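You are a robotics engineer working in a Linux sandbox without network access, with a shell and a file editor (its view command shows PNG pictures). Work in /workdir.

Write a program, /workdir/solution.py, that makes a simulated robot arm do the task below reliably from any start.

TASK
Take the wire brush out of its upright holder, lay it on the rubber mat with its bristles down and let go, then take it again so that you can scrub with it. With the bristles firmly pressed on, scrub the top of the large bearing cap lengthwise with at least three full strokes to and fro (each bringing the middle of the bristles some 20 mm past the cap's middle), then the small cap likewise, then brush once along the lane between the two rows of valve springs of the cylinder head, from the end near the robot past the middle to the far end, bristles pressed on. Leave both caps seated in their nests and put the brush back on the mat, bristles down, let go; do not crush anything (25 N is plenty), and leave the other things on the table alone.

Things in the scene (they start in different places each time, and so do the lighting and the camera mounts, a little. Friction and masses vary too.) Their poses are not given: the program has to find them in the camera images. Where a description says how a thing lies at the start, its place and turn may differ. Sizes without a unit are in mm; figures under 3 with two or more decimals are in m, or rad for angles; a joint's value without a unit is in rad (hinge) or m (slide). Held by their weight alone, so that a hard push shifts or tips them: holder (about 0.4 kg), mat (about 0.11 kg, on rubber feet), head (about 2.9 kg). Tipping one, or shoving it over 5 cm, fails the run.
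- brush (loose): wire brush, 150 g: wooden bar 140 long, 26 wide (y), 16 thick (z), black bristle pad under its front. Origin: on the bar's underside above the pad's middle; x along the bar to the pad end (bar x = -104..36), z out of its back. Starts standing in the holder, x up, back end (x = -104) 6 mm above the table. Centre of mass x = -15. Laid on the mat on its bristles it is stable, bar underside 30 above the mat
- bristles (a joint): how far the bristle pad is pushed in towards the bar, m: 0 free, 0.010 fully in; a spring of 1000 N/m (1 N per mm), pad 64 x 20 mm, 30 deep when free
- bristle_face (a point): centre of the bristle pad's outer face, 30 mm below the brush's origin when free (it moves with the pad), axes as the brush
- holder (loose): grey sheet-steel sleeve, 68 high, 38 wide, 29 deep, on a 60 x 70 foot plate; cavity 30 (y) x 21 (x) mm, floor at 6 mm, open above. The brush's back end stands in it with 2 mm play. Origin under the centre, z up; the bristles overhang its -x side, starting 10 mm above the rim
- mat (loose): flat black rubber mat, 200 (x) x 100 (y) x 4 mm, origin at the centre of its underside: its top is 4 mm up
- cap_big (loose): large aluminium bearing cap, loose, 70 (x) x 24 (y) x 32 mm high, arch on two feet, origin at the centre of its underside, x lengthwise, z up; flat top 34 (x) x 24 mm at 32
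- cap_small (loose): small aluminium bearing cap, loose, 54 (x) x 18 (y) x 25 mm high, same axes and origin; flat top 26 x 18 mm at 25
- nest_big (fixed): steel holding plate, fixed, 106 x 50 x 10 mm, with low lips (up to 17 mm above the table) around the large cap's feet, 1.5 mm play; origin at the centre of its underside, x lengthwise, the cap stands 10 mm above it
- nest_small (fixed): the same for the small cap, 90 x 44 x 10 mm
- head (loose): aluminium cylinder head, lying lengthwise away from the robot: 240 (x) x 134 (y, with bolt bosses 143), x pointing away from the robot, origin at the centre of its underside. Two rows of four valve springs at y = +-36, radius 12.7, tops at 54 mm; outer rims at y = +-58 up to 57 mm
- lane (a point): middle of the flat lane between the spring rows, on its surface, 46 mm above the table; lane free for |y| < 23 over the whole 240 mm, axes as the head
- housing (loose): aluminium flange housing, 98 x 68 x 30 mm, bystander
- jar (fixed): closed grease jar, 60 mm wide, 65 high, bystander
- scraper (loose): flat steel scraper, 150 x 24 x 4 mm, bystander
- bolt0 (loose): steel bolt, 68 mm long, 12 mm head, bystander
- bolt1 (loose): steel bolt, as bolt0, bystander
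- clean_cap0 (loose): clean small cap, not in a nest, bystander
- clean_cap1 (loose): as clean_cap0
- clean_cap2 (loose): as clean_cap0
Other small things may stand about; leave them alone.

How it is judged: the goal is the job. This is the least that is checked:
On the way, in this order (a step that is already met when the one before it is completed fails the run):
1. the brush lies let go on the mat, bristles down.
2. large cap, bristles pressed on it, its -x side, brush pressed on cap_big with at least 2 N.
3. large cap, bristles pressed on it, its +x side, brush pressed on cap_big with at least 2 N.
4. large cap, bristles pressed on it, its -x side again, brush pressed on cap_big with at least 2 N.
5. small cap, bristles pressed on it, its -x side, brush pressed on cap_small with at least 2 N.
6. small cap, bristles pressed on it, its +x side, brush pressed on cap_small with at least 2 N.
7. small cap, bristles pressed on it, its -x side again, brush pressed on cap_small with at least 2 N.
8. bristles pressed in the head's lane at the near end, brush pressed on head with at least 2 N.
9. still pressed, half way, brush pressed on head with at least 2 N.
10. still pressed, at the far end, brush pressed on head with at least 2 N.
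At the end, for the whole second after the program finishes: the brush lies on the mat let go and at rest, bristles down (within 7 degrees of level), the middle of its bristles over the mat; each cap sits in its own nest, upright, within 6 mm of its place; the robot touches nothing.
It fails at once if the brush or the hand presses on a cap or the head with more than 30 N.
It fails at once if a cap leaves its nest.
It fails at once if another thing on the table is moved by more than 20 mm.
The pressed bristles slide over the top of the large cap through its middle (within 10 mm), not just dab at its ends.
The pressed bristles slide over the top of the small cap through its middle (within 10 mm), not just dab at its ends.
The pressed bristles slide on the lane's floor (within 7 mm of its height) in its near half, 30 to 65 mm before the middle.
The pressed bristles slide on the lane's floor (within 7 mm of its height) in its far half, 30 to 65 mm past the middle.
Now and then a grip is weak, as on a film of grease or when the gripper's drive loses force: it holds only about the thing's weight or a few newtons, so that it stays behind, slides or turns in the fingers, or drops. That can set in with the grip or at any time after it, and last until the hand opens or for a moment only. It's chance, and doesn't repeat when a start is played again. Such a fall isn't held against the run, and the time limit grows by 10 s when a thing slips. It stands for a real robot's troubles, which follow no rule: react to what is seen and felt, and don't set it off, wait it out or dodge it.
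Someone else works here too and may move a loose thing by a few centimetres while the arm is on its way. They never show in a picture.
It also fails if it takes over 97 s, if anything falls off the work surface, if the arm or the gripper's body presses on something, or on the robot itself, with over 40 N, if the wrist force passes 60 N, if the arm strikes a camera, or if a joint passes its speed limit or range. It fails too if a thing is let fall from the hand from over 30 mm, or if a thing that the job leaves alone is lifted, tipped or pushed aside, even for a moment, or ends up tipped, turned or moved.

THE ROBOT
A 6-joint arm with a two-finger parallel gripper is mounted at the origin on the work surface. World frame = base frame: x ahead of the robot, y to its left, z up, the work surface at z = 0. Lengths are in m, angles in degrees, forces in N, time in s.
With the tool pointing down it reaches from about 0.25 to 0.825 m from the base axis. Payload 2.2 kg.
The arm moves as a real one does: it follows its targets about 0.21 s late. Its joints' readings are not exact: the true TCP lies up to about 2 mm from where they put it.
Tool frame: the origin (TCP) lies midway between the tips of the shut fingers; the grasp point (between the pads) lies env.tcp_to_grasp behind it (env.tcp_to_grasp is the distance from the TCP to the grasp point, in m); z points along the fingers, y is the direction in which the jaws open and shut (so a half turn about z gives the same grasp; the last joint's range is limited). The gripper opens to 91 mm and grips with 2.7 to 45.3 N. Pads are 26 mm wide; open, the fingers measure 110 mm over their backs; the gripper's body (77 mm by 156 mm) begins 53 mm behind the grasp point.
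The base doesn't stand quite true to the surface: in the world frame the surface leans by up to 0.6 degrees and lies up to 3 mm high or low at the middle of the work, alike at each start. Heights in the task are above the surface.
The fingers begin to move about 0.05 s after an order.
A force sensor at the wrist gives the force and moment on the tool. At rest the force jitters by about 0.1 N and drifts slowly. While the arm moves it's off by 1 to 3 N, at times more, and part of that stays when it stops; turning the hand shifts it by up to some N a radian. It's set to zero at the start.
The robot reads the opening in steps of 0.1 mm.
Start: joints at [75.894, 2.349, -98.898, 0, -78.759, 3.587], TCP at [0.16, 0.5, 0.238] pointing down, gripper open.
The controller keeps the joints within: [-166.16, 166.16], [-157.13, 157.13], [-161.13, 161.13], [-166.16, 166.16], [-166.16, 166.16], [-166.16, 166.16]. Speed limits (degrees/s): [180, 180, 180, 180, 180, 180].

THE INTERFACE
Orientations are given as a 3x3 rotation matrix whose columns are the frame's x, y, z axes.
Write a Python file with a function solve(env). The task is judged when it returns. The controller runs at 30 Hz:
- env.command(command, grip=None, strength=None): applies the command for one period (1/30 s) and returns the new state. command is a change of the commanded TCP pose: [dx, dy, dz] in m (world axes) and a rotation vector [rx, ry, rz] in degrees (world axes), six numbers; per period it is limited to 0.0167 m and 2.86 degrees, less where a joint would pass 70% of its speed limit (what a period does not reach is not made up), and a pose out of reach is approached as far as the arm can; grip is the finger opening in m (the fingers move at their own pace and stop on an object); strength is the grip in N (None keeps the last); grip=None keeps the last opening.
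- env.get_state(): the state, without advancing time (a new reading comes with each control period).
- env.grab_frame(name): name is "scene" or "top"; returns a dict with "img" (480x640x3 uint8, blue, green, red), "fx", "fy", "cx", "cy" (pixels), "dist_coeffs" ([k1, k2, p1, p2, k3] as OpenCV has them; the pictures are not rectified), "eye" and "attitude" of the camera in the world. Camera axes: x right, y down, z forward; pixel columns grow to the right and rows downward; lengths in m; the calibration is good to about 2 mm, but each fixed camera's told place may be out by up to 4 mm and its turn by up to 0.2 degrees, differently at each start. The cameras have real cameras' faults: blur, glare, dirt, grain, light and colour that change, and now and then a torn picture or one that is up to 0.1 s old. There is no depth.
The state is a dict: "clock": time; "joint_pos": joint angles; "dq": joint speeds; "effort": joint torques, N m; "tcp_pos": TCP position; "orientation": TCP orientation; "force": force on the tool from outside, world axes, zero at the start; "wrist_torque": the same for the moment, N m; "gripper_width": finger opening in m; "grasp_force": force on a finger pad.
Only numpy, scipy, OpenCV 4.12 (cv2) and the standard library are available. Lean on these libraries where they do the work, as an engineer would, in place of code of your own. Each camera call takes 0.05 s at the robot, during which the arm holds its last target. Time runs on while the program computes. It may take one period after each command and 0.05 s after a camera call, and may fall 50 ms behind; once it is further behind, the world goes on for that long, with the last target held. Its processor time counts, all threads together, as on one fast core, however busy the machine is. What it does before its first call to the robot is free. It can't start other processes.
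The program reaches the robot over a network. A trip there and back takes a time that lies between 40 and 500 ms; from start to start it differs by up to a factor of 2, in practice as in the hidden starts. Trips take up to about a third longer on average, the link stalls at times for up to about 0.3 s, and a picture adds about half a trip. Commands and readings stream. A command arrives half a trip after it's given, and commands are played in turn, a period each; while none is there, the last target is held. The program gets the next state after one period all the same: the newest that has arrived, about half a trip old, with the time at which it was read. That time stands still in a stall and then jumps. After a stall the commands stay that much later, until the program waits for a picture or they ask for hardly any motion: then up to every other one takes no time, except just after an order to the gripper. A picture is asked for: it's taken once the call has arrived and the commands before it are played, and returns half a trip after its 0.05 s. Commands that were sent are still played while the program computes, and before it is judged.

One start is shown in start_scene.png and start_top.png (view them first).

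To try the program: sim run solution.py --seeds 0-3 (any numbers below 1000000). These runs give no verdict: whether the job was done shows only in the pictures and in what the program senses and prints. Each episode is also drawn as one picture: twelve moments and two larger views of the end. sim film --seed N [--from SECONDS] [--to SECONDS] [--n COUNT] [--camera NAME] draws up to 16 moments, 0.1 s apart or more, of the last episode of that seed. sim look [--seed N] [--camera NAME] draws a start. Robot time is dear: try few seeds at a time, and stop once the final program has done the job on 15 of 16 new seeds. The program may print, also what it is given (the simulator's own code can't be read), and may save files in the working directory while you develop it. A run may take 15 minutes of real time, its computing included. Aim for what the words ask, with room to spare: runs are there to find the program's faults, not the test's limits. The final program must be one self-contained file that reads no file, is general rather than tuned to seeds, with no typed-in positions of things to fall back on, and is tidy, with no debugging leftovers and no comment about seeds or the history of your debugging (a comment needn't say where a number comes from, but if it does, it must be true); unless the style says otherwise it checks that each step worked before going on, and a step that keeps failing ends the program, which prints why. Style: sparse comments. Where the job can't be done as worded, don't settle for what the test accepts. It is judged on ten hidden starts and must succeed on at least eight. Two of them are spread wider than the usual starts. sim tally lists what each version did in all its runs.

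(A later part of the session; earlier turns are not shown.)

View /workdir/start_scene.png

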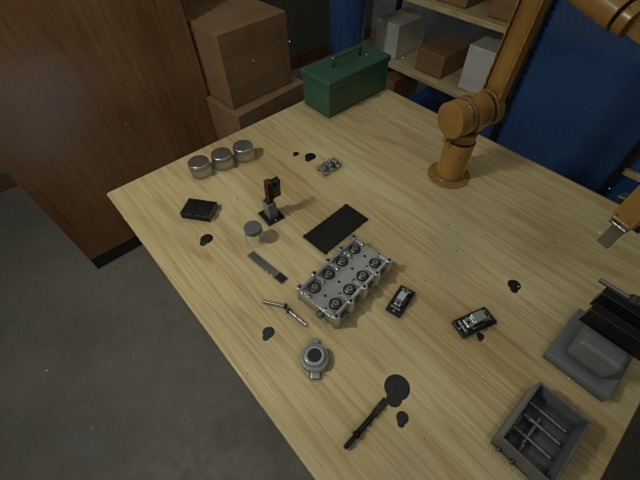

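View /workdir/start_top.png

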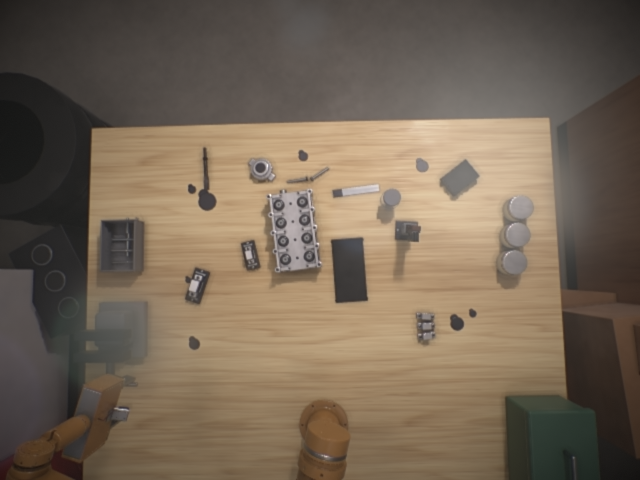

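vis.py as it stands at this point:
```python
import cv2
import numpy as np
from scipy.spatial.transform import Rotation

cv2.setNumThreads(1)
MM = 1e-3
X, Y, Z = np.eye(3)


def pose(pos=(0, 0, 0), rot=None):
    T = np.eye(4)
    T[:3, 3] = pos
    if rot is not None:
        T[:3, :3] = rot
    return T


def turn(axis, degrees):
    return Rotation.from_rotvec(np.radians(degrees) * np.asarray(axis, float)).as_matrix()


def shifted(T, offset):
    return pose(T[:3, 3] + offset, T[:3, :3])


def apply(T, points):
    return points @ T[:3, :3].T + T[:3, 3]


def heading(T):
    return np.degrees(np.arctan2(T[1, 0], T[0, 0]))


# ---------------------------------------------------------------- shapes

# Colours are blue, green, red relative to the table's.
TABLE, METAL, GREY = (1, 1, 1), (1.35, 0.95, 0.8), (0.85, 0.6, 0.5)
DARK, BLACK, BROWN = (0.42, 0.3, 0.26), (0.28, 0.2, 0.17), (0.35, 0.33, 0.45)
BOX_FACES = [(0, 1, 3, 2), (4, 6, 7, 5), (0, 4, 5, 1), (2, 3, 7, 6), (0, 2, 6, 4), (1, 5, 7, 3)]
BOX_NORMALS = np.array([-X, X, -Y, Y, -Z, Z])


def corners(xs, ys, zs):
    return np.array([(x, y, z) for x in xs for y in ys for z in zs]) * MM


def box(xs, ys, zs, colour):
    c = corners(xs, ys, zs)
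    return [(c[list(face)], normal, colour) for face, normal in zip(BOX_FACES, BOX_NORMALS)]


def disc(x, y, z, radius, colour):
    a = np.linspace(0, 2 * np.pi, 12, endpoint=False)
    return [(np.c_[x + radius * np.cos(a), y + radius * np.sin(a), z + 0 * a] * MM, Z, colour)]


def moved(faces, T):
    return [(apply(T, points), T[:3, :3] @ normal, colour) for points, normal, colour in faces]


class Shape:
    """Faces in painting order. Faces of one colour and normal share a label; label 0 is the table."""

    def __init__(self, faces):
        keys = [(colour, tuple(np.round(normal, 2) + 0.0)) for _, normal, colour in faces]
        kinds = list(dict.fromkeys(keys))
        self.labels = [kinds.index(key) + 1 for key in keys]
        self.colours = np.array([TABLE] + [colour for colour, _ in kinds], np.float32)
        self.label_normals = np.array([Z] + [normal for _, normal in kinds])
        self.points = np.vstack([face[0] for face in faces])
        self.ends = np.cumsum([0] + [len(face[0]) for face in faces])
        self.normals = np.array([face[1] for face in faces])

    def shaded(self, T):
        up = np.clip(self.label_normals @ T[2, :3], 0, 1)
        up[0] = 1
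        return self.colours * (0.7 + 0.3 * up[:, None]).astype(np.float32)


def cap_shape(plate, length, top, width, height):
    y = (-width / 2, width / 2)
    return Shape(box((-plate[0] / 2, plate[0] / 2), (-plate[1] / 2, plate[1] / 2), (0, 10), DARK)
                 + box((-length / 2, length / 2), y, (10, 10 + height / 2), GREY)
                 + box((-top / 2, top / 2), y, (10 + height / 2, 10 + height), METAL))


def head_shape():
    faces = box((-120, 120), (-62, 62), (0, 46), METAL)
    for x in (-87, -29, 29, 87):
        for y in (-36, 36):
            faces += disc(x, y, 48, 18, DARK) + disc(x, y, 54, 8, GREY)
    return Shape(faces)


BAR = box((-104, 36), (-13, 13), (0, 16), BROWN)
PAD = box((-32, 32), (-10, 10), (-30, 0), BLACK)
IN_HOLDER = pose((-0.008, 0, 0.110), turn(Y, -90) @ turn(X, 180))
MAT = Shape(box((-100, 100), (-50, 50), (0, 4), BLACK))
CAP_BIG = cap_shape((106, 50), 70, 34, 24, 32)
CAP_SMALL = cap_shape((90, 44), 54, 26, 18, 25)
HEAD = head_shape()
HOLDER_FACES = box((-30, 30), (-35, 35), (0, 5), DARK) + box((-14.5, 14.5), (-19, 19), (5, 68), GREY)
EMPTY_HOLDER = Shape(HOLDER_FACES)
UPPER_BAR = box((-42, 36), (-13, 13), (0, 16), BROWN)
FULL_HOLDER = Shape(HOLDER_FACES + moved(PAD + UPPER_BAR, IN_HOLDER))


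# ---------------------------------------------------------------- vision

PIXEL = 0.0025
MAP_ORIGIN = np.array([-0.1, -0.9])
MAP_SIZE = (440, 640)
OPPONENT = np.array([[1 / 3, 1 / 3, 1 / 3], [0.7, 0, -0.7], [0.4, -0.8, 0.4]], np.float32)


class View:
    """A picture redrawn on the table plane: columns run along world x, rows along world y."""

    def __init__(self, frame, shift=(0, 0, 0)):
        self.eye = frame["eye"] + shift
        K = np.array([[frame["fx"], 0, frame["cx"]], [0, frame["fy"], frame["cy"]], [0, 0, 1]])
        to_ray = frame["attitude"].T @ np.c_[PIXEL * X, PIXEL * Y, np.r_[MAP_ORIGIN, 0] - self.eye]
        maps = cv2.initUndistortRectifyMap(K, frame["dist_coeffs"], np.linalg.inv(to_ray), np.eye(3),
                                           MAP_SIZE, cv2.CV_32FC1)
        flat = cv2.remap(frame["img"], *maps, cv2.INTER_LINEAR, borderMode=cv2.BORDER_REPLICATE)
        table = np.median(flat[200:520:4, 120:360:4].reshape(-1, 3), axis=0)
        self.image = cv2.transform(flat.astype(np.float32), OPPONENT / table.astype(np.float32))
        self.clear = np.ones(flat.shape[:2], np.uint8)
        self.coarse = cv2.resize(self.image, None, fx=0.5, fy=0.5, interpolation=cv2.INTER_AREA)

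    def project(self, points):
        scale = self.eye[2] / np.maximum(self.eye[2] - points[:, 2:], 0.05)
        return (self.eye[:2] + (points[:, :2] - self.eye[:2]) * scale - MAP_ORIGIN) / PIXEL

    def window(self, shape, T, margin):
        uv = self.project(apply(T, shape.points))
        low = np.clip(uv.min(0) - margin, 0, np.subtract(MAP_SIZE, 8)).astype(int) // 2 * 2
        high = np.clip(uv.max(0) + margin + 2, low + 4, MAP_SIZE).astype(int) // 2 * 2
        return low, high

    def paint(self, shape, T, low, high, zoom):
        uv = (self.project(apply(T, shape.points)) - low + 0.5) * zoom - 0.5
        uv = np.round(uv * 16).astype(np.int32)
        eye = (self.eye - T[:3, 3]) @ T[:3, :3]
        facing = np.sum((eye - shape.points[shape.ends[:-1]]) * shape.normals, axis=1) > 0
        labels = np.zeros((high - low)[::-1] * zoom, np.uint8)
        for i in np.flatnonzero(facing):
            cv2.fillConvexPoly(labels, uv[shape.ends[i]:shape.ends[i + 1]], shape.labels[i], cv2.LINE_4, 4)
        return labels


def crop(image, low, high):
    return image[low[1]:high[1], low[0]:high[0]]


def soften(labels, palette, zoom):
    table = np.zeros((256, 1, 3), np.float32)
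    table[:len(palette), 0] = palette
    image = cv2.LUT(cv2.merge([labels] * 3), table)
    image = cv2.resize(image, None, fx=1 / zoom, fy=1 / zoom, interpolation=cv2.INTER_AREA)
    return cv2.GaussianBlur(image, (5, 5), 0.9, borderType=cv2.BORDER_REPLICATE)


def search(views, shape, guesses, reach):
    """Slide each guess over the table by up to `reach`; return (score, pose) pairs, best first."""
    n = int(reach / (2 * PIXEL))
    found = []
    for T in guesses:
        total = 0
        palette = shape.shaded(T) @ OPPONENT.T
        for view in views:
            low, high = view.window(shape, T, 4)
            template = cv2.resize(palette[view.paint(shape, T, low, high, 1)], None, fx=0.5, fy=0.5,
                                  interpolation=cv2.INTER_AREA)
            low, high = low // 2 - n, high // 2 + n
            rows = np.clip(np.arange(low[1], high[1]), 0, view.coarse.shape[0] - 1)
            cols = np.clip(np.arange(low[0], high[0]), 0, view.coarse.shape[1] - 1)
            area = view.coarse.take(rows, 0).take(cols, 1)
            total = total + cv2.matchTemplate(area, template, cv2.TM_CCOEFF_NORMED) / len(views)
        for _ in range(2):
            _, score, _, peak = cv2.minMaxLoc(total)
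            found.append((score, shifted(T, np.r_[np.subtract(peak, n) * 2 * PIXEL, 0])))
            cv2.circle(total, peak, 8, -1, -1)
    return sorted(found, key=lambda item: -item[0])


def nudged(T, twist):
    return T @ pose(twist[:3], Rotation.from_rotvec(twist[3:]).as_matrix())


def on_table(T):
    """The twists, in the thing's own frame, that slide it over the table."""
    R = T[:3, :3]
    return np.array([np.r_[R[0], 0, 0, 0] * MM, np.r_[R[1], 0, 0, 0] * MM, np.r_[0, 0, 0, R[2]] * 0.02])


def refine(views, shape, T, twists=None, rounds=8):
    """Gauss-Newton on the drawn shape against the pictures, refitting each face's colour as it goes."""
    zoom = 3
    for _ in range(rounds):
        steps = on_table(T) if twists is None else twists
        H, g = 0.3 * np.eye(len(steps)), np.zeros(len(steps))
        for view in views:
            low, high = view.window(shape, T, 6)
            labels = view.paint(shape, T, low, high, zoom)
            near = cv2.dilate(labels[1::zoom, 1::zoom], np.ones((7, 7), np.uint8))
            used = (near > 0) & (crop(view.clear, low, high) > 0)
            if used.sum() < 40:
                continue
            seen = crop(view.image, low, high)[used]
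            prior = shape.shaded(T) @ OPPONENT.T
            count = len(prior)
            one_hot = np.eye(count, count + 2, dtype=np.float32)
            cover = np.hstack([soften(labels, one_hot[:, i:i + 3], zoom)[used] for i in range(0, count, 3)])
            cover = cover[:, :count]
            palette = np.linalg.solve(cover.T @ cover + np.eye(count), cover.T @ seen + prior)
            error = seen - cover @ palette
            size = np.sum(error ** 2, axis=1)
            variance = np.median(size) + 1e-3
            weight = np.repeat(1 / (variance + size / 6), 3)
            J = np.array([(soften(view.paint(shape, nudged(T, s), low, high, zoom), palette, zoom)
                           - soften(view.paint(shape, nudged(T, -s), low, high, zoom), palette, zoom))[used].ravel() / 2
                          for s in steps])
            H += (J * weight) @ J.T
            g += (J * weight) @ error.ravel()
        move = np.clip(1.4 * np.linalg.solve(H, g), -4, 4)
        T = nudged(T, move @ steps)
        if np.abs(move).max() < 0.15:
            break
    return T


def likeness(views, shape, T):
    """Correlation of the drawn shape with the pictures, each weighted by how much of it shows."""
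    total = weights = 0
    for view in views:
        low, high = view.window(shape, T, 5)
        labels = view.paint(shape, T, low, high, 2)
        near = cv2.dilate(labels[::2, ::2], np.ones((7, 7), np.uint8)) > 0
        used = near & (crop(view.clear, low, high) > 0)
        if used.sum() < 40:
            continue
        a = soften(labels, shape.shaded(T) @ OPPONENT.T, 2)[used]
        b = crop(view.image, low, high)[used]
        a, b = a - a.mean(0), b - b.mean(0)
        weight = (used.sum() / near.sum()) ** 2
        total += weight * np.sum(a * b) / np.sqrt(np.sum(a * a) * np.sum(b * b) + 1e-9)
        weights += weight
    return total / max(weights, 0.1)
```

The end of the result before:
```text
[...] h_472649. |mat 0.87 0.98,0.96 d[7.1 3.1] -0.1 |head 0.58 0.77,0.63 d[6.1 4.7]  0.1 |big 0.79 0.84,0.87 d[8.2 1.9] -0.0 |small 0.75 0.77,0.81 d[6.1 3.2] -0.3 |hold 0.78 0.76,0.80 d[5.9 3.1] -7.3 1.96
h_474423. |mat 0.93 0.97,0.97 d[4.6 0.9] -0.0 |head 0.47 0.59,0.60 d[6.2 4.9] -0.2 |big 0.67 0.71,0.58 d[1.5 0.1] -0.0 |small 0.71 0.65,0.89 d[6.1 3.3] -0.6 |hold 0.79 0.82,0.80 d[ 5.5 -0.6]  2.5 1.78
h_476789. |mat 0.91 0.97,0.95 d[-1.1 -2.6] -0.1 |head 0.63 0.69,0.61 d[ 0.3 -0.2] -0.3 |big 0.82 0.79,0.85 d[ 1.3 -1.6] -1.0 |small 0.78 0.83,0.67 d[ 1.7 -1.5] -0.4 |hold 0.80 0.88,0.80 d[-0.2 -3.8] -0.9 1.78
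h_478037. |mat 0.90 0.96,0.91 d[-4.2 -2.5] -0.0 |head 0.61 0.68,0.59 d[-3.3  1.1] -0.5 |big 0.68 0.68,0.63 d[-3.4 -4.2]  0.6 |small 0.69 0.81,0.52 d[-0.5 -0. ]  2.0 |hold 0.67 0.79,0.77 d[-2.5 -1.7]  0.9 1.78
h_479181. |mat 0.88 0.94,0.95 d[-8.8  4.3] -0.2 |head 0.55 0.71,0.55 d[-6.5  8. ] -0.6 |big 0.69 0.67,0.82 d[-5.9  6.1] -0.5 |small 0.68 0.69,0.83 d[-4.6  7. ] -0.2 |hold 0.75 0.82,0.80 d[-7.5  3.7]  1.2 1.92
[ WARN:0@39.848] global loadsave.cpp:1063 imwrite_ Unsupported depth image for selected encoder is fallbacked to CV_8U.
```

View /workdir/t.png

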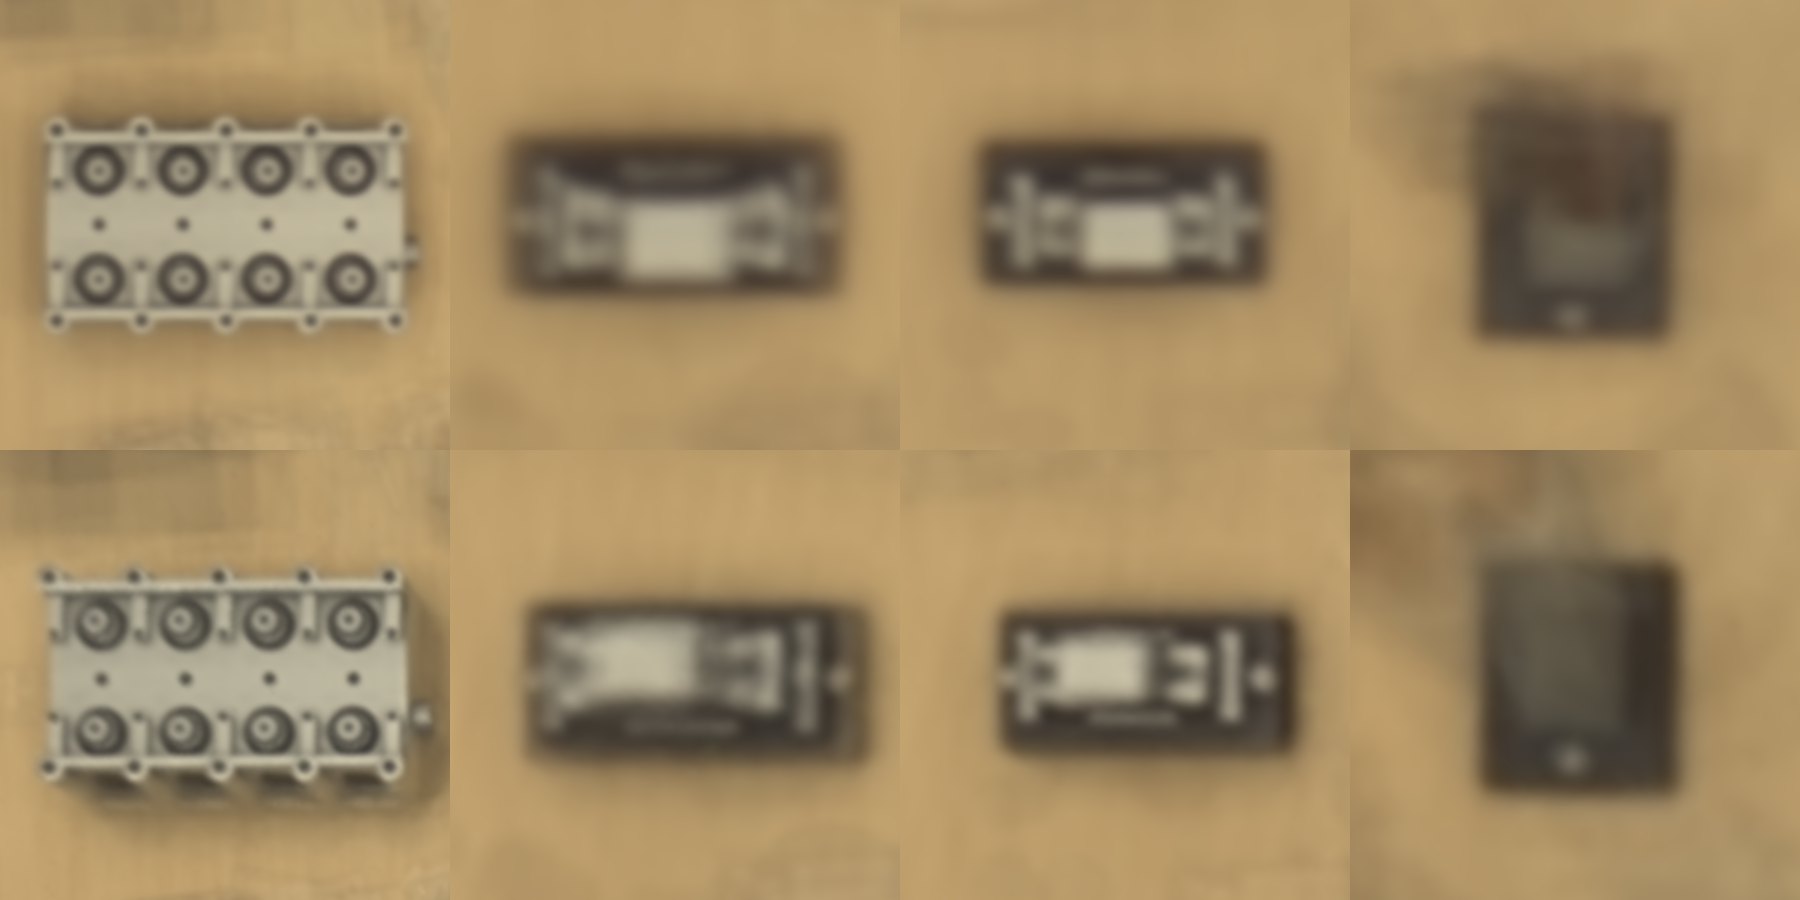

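```bash
cd /workdir; python3 - <<'E'
s=open('vis.py').read()
a=s.index('def cap_shape');b=s.index('# ---------------------------------------------------------------- vision')
s=s[:a]+'''def cap_shape(plate, length, top, width, height):
    y, foot = (-width / 2, width / 2), 10 + 0.4 * height
    faces = box((-plate[0] / 2, plate[0] / 2), (-plate[1] / 2, plate[1] / 2), (0, 10), DARK)
    for x in (-length / 2 - 4, length / 2 + 4):
        faces += box((x - 2, x + 2), (y[0] - 5, y[1] + 5), (10, 17), DULL)
    faces += box((-length / 2, length / 2), y, (10, foot), DULL)
    for side in (-1, 1):
        faces += disc(side * (length + top) / 4, 0, foot, width / 5, GREY)
    return Shape(faces + box((-top / 2, top / 2), y, (foot, 10 + height), METAL))


def head_shape():
    faces = box((-120, 120), (-62, 62), (0, 46), METAL)
    for x in (-84, -28, 28, 84):
        faces += disc(x, 0, 46, 4, DARK)
        for y in (-36, 36):
            faces += disc(x, y, 46, 19, GREY) + disc(x, y, 50, 16, DARK) + disc(x, y, 54, 8, DULL)
    for x in (-113, -56.5, 0, 56.5, 113):
        for y in (-63.5, 63.5):
            faces += disc(x, y, 57, 8, METAL) + disc(x, y, 57, 4, DARK)
    return Shape(faces)


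def brush_faces(back):
    bar = box((back, 36), (-13, 13), (0, 16), BROWN)
    return [bar.pop(4)] + box((-32, 32), (-10, 10), (-30, 0), BLACK) + bar


IN_HOLDER = pose((-0.008, 0, 0.110), turn(Y, -90) @ turn(X, 180))
HOLDER_FACES = box((-30, 30), (-35, 35), (0, 5), DARK) + box((-14.5, 14.5), (-19, 19), (5, 68), GREY)
BRUSH = Shape(brush_faces(-104))
EMPTY_HOLDER = Shape(HOLDER_FACES)
FULL_HOLDER = Shape(HOLDER_FACES + moved(brush_faces(-42), IN_HOLDER))
MAT = Shape(box((-100, 100), (-50, 50), (0, 4), BLACK))
CAP_BIG = cap_shape((106, 50), 70, 34, 24, 32)
CAP_SMALL = cap_shape((90, 44), 54, 26, 18, 25)
HEAD = head_shape()


'''+s[b:]
s=s.replace("TABLE, METAL, GREY = (1, 1, 1), (1.35, 0.95, 0.8), (0.85, 0.6, 0.5)","TABLE, METAL, DULL, GREY = (1, 1, 1), (1.35, 1.1, 0.95), (1.1, 0.87, 0.75), (0.85, 0.66, 0.56)")
s=s.replace("(0.42, 0.3, 0.26), (0.28, 0.2, 0.17), (0.35, 0.33, 0.45)","(0.5, 0.38, 0.35), (0.36, 0.27, 0.24), (0.42, 0.38, 0.48)")
open('vis.py','w').write(s)
E
cat > arm.py <<'E'


# ---------------------------------------------------------------- arm

RATE = 30
SHOULDER_HEIGHT, SHOULDER_OFFSET, UPPER_ARM, FOREARM, WRIST_OFFSET, TOOL = (
    0.2488, 0.0109, 0.3915, 0.5179, -0.0437, 0.3006)
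JOINT_AXES = np.array([Z, Y, -Y, Z, -Y, Z])
JOINT_RANGE = np.array([160, 150, 150, 150, 155, 161])


def forward(q):
    """Shoulder, elbow, forearm end and wrist centre, and the tool's pose."""
    R = list(accumulate(Rotation.from_rotvec(JOINT_AXES * q[:, None], degrees=True).as_matrix(), np.matmul))
    joints = np.cumsum([R[0] @ (0, SHOULDER_OFFSET, SHOULDER_HEIGHT), R[1] @ Z * UPPER_ARM, R[2] @ Z * FOREARM,
                        R[3] @ Y * WRIST_OFFSET], axis=0)
    return joints, pose(joints[-1] + R[5] @ Z * TOOL, R[5] * (-1, -1, 1))


def inverse(tools):
    """Elbow-up, wrist-down joint angles for a stack of tool poses, and which of them are usable."""
    tools = np.reshape(tools, (-1, 4, 4))
    wrist = tools[:, :3, 3] - TOOL * tools[:, :3, 2]
    offset = WRIST_OFFSET * np.cross(Z, wrist) / np.linalg.norm(wrist[:, :2], axis=1, keepdims=True)
    for _ in range(6):
        x, y, z = (wrist - offset - SHOULDER_HEIGHT * Z).T
        r = np.sqrt(np.maximum(x * x + y * y - SHOULDER_OFFSET ** 2, 1e-6))
        q1 = np.arctan2(y, x) - np.arctan2(SHOULDER_OFFSET, r)
        cosine = (r * r + z * z - UPPER_ARM ** 2 - FOREARM ** 2) / (2 * UPPER_ARM * FOREARM)
        bend = np.arccos(np.clip(cosine, -1, 1))
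        q2 = np.arctan2(r, z) - np.arctan2(FOREARM * np.sin(bend), UPPER_ARM + FOREARM * np.cos(bend))
        forearm = Rotation.from_euler("ZY", np.c_[q1, q2 + bend]).as_matrix()
        M = forearm.transpose(0, 2, 1) @ (tools[:, :3, :3] * (-1, -1, 1))
        q4 = np.arctan2(M[:, 1, 2], M[:, 0, 2])
        offset = WRIST_OFFSET * (forearm[:, :, 1] * np.cos(q4)[:, None] - forearm[:, :, 0] * np.sin(q4)[:, None])
    q = np.degrees(np.c_[q1, q2, -bend, q4, -np.arccos(np.clip(M[:, 2, 2], -1, 1)),
                         np.arctan2(M[:, 2, 1], -M[:, 2, 0])])
    return q, np.all(np.abs(q) < JOINT_RANGE, axis=1) & (q[:, 2] < -22) & (q[:, 4] < -22)


class Arm:
    def __init__(self, env):
        self.env = env
        self.state = env.get_state()
        self.target = self.tool()
        self.recent = deque([self.state], maxlen=6)

    def tool(self):
        return pose(self.state["tcp_pos"], self.state["orientation"])

    def force(self):
        return np.mean([s["force"] for s in self.recent], axis=0)

    def step(self, target=None, **grip):
        target = self.target if target is None else target
        spin = Rotation.from_matrix(target[:3, :3] @ self.target[:3, :3].T).as_rotvec(degrees=True)
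        self.state = self.env.command(np.r_[target[:3, 3] - self.target[:3, 3], spin], **grip)
        self.target = target
        self.recent.append(self.state)

    def settle(self, tolerance=0.001, timeout=2.0):
        for _ in range(int(timeout * RATE)):
            self.step()
            error = np.linalg.norm(self.state["tcp_pos"] - self.target[:3, 3])
            if error < tolerance + 0.003 and np.abs(self.state["dq"]).max() < 1000 * tolerance:
                return

    def route(self, waypoints):
        """Straight lines through the waypoints, with the hand turning as the joints would."""
        q = inverse([self.target] + waypoints)[0]
        path = [self.target]
        for a, b, qa, qb in zip([self.target] + waypoints, waypoints, q, q[1:]):
            turning = not np.allclose(a[:3, :3], b[:3, :3], atol=0.15)
            direct = Slerp([0, 1], Rotation.from_matrix([a[:3, :3], b[:3, :3]]))
            for u in np.linspace(0, 1, 13)[1:]:
                R = forward(qa + u * (qb - qa))[1][:3, :3] if turning and u < 1 else direct(u).as_matrix()
                path.append(pose(a[:3, 3] + u * (b[:3, 3] - a[:3, 3]), R))
        return np.array(path)

    def move(self, *waypoints, speed=0.35, ramp=10, watch=None):
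        path = self.route(list(waypoints))
        turns = Rotation.from_matrix(path[:, :3, :3])
        durations = np.max([np.linalg.norm(np.diff(path[:, :3, 3], axis=0), axis=1) / speed,
                            np.degrees((turns[1:] * turns[:-1].inv()).magnitude()) / 80,
                            np.abs(np.diff(inverse(path)[0], axis=0)).max(1) / 105], axis=0)
        times = np.r_[0, np.cumsum(durations + 1e-6)]
        ticks = np.clip(np.arange(2 - ramp, times[-1] * RATE + ramp) / RATE, 0, times[-1])
        track = np.c_[ticks, interp1d(times, path[:, :3, 3], axis=0)(ticks)]
        track = sliding_window_view(track, ramp, axis=0).mean(-1)
        turns = Slerp(times, turns)(np.clip(track[:, 0], 0, times[-1])).as_matrix()
        for position, R in zip(track[:, 1:], turns):
            self.step(pose(position, R))
            if watch:
                watch()

    def grip(self, opening, strength=24):
        """Order the fingers and wait until they have stopped."""
        start = self.state["gripper_width"]
        self.step(grip=opening, strength=strength)
        for _ in range(2 * RATE):
            self.step()
            widths = [s["gripper_width"] for s in self.recent]
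            fresh = self.recent[-1]["clock"] - self.recent[-4]["clock"] > 0.06
            begun = abs(widths[-1] - start) > 0.002 or abs(widths[-1] - opening) < 0.002
            if begun and fresh and np.ptp(widths[-4:]) < 0.0003:
                break
        return self.state["gripper_width"]
E
cat > head.py <<'E'
from collections import deque
from itertools import accumulate
from numpy.lib.stride_tricks import sliding_window_view
from scipy.interpolate import interp1d
from scipy.spatial.transform import Slerp
E
cat > first.py <<'E'

import pickle
def solve(env):
    np.set_printoptions(precision=3,suppress=True,linewidth=200)
    arm=Arm(env); shots=[]; log=[]
    c0=env.command
    class E:
        def command(s,*a,**k):
            st=c0(*a,**k); log.append((arm.target,st)); return st
    arm.env=E()
    def look(tag,B=None):
        fr=[env.grab_frame(n) for n in ('top','scene')]; arm.state=env.get_state(); shots.append((tag,arm.state,fr,B,len(log)))
        print(tag,round(arm.state['clock'],2),arm.state['joint_pos'].round(),(arm.tool()-arm.target)[:3,3]*1e3,arm.state['force'],arm.state['gripper_width'],arm.state['grasp_force'])
        return [View(f) for f in fr]
    V=look('start')
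    def find(sh,g,r):
        T=search(V,sh,g,r)[0][1]; a,b=[refine([v],sh,T) for v in V]
        return pose((a+b)[:3,3]/2,turn(Z,(heading(a)+heading(b))/2))
    g=[pose((.5,y,0),turn(Z,a)) for y in (-.25,.25) for a in range(-40,41,8)]
    mat,head,big=[find(s,g,.27) for s in (MAT,HEAD,CAP_BIG)]
    hold=find(FULL_HOLDER,[pose((.5,-.28,0),turn(Z,a)) for a in range(-60,61,20)],.16)
    B=hold@IN_HOLDER
    def G(phi,flip,x): 
        R=turn(Y,phi)@turn(X,180)@turn(Z,flip); return pose(np.array([x,0,.008])+R[:,2]*.0115,R)
    best=[]
    for phi in (30,35,40,45):
      for flip in (0,180):
        for yaw in range(-40,41,10):
            g=G(phi,flip,-.01); L=mat@pose((0,0,.034),turn(Z,yaw))
            q,ok=inverse([B@g,L@g])
            if ok.all(): best.append((phi+abs(yaw)/2,phi,flip,yaw,q))
    _,phi,flip,yaw,q=min(best,key=lambda b:b[0]);print(phi,flip,yaw,q)
    g=G(phi,flip,-.01); L=mat@pose((0,0,.034),turn(Z,yaw)); P=B@g
    def press(F):
        tare=arm.force()[2]; z=arm.target[2,3]
        for i in range(70):
            f=arm.state['force'][2]-tare
            want=arm.state['tcp_pos'][2]-(F-f)*1e-3
            arm.step(shifted(arm.target,Z*np.clip(.3*(want-arm.target[2,3]),-.001,.001)))
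        print('pressed',(z-arm.target[2,3])*1e3,arm.force()[2]-tare)
    H=shifted(P,-P[:3,2]*.08)
    arm.step(grip=.07)
    arm.move(shifted(H,Z*.06),H);arm.settle();look('pre',B)
    arm.move(P,speed=.1);arm.settle();look('at',B);arm.grip(0);look('shut',B)
    arm.move(shifted(P,Z*.095),speed=.12); arm.settle();look('lifted',arm.tool()@np.linalg.inv(g))
    arm.move(shifted(L@g,Z*.15),shifted(L@g,Z*.012));arm.settle();look('over mat',arm.tool()@np.linalg.inv(g))
    press(2.5);arm.grip(.05);L=arm.tool()@np.linalg.inv(g)
    g=G(0,0,-.008);P=L@g
    arm.move(shifted(arm.target,Z*.05),shifted(P,Z*.08));arm.settle();look('on mat',L)
    arm.move(P,speed=.12);arm.settle();arm.grip(0);look('shut',L)
    C=big@pose((0,0,.072))@g
    arm.move(shifted(P,Z*.085),shifted(C,Z*.045),shifted(C,Z*.012));arm.settle();look('over cap',arm.tool()@np.linalg.inv(g))
    press(6.5);C=arm.target
    for i in range(140): arm.step(shifted(C,C[:3,0]*.024*np.sin(i/35*2*np.pi)))
    arm.settle();look('scrubbed',arm.tool()@np.linalg.inv(g))
    D=head@pose((-.1,0,.076))@g
    arm.move(shifted(C,Z*.045),shifted(D,Z*.04),shifted(D,Z*.012));arm.settle();look('over head',arm.tool()@np.linalg.inv(g))
    press(6.5);arm.move(shifted(arm.target,head[:3,0]*.2),speed=.08);arm.settle();look('far',arm.tool()@np.linalg.inv(g))
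    arm.move(shifted(arm.target,Z*.04),shifted(P,Z*.09));arm.settle();look('back',arm.tool()@np.linalg.inv(g))
    arm.grip(.08);arm.move(shifted(arm.target,Z*.15-X*.1));arm.settle();look('dropped')
    pickle.dump((shots,log,dict(mat=mat,head=head,big=big,hold=hold)),open('/workdir/first_%d.pkl'%(shots[0][2][0]['eye'][0]*1e6),'wb'))
E
cat head.py vis.py arm.py first.py > t1.py; sim run t1.py --seeds 0-1
```

```text
seed 0: ran (66.39 s, 0.68 s of it while the program computed)
  peaks (forces smoothed over 0.04 s; joint_speed as a share of its limit): {'wrist_N': 5.33, 'joint_speed': 0.67}
  printed:
    start 0.38 [ 76.   2. -99.   0. -79.   4.] [-0.    -0.002 -0.002] [-0.017  0.002  0.051] 0.091271 0.0
    30 180 20 [[ -31.557   74.725  -26.707    6.35  -138.303    7.191]
     [ -12.956   35.373  -87.858  -12.897  -84.267  158.075]]
    pre 6.73 [ -30.   84.   -5.    6. -149.    7.] [-25.806  34.853   3.204] [ 0.144 -0.639 -0.348] 0.069978 0.0
    at 10.23 [ -30.   63.  -46.    4. -129.    5.] [-25.785  34.886   3.201] [ 0.069 -0.714 -0.39 ] 0.069978 0.0
    shut 11.36 [ -30.   63.  -46.    4. -129.    5.] [-25.8    34.646   3.484] [-0.315 -0.463 -0.485] 0.0214 3.7784940705023473
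    lifted 14.83 [ -30.   58.  -44.    5. -136.    6.] [-25.677  35.069   3.201] [ 0.069 -0.64  -2.055] 0.020864999999999998 23.761986474855803
    over mat 19.79 [-11.  32. -91. -11. -87. 158.] [-25.789  34.903   3.203] [-0.587 -0.706 -1.065] 0.020864999999999998 23.812778316205367
    pressed -0.6920735275278769 -0.002839137121060098
    on mat 28.12 [ -14.    0. -114.    1.  -66.  -30.] [-25.777  34.814   3.355] [ 0.355 -0.327  0.042] 0.049969 0.0
    shut 32.43 [ -14.    6. -117.    1.  -56.  -30.] [-25.486  34.772   3.161] [-0.627  0.257  1.671] 0.000428 0.8268369544384768
    over cap 36.56 [  29.   15. -103.   -4.  -61.   33.] [-25.811  34.863   3.201] [ 0.573 -0.453  0.086] 0.000428 0.0
    pressed 16.20869534312666 0.04960967849326711
    scrubbed 46.03 [  30.   16. -105.   -4.  -59.   33.] [-25.771  34.804   3.214] [ 0.276 -0.478  0.007] 0.000428 0.0
    over head 49.59 [   7.    0. -119.   -3.  -59.   12.] [-25.808  34.848   3.204] [ 0.543 -0.362  0.247] 0.000428 0.0
    pressed 18.704603071013697 -0.127249637799823
    far 57.13 [  3.  28. -87.  -3. -62.   8.] [-25.815  34.853   3.202] [ 0.387 -0.346  0.095] 0.000428 0.0
    back 60.68 [ -14.   -1. -113.    1.  -68.  -29.] [-25.811  34.85    3.202] [ 0.602 -0.111  0.09 ] 0.000428 0.0
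    dropped 64.99 [ -18.  -21. -113.    0.  -88.  -33.] [-25.819  34.836   3.201] [ 0.371 -0.24   0.209] 0.080036 0.0
seed 1: ran (47.72 s, 0.57 s of it while the program computed)
  peaks (forces smoothed over 0.04 s; joint_speed as a share of its limit): {'wrist_N': 15.69, 'joint_speed': 0.48}
  printed:
    start 0.3 [ 76.   2. -99.   0. -79.   4.] [-0.001 -0.     0.001] [-0.04  -0.04  -0.001] 0.091271 0.0
    30 0 0 [[ -15.94    60.209  -55.278  -37.654 -112.122  140.45 ]
     [ -18.871   35.51   -87.376   -9.545  -85.757  -16.171]]
    pre 5.12 [ -13.   68.  -37.  -39. -122.  136.] [-0.17   0.508  1.498] [ 0.064  0.817 -0.131] 0.069978 0.0
    at 7.03 [ -16.   60.  -55.  -38. -112.  140.] [0.236 0.414 0.824] [ 0.27   0.93  -0.304] 0.069978 0.0
    shut 8.09 [ -16.   60.  -55.  -38. -112.  140.] [0.13  0.155 0.881] [0.29  0.829 0.119] 0.025894 23.77533495426178
    lifted 9.88 [ -16.   54.  -54.  -40. -118.  135.] [0.042 0.341 0.553] [-0.024  0.899 -1.834] 0.025894 23.776176273822784
    over mat 13.55 [-19.  34. -87. -10. -87. -16.] [0.36  0.104 1.335] [-0.112 -0.085 -0.291] 0.025894 23.77833902835846
    pressed 0.4227421756176908 1.7639055100282097
    on mat 18.32 [ -24.    9. -105.    0.  -66.  -24.] [0.136 0.389 0.769] [-0.414  0.082  0.018] 0.049969 0.0
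    shut 20.57 [ -24.   15. -108.    0.  -57.  -24.] [0.251 0.347 0.948] [-0.541 -0.856  0.243] 0.025787 23.86966198682785
    over cap 23.66 [ 28.  34. -77.  -0. -68.  38.] [ 0.258 -0.296  2.26 ] [-1.521 -1.538  5.897] 0.025573 24.000498354434967
    pressed 3.1853832269104485 2.8823781052387885
    scrubbed 33.02 [ 29.  34. -78.  -0. -68.  38.] [0.185 5.716 2.966] [-3.41   0.197  8.057] 0.025573 24.00092124938965
    over head 35.23 [  23.    1. -119.   -0.  -60.   24.] [1.433 1.243 2.067] [0.689 0.913 5.687] 0.025573 24.007565081119537
    pressed 3.6619799233408856 2.2015808826333005
    far 41.22 [ 16.  26. -88.  -0. -65.  17.] [-2.119  0.028  1.426] [-2.613 -0.02   8.626] 0.02568 24.033380448818207
    back 43.74 [ -24.    8. -104.    0.  -67.  -24.] [-0.518  0.804  0.789] [-0.418  0.062 -1.51 ] 0.02568 23.99506151676178
    dropped 46.33 [ -29.  -10. -105.    0.  -84.  -29.] [0.264 0.451 0.739] [-0.688  0.031  0.102] 0.080036 0.0
seed 0 drawn, picture: /workdir/pics/film_23_0.png
seed 1 drawn, picture: /workdir/pics/film_23_1.png
2 run
```

```bash
cd /workdir; cat > show.py <<'E'
import sys;exec(open('head.py').read()+open('vis.py').read()+open('arm.py').read())
import pickle,glob
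def pr(f,p):
    K=np.array([[f['fx'],0,f['cx']],[0,f['fy'],f['cy']],[0,0,1]]);c=(np.atleast_2d(p)-f['eye'])@f['attitude']
    return cv2.projectPoints(c,np.zeros(3),np.zeros(3),K,f['dist_coeffs'])[0][:,0]
def tile(f,c,boxes=(),w=40,z=4):
    u,v=pr(f,c)[0].astype(int);im=cv2.resize(cv2.getRectSubPix(f['img'],(2*w+1,2*w+1),(int(u),int(v))),None,fx=z,fy=z,interpolation=cv2.INTER_CUBIC)
    for P in boxes:
        for p in (pr(f,P)-(u-w,v-w)+.5)*z-.5: cv2.circle(im,tuple(map(int,p)),1,(0,255,0),-1)
    return im
if __name__=='__main__':
  for fn,o in zip(sorted(glob.glob('first_*.pkl')),('t.png','s.png')):
    shots,log,ob=pickle.load(open(fn,'rb'));T=[]
    for tag,s,fr,B,_ in shots[1:]:
        tool=pose(s['tcp_pos'],s['orientation'])
        c=apply(B,np.array([[-.03,0,0]]))[0] if B is not None else ob['mat'][:3,3]
        bx=[apply(tool,corners((-22,22),(-78,78),(-150,-64.5)))]+([apply(B,BRUSH.points)] if B is not None else [])
        t=np.vstack([tile(f,c,bx) for f in fr]);cv2.putText(t,tag,(3,15),0,.6,(255,0,0),2);T.append(t)
    cv2.imwrite(o,np.vstack([np.hstack(T[:6]),np.hstack(T[6:11]+T[-1:])]))
E
python3 show.py; ls first*
```

View /workdir/t.png

View /workdir/s.png

```text
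first.py
first_441116.pkl
first_456018.pkl
```

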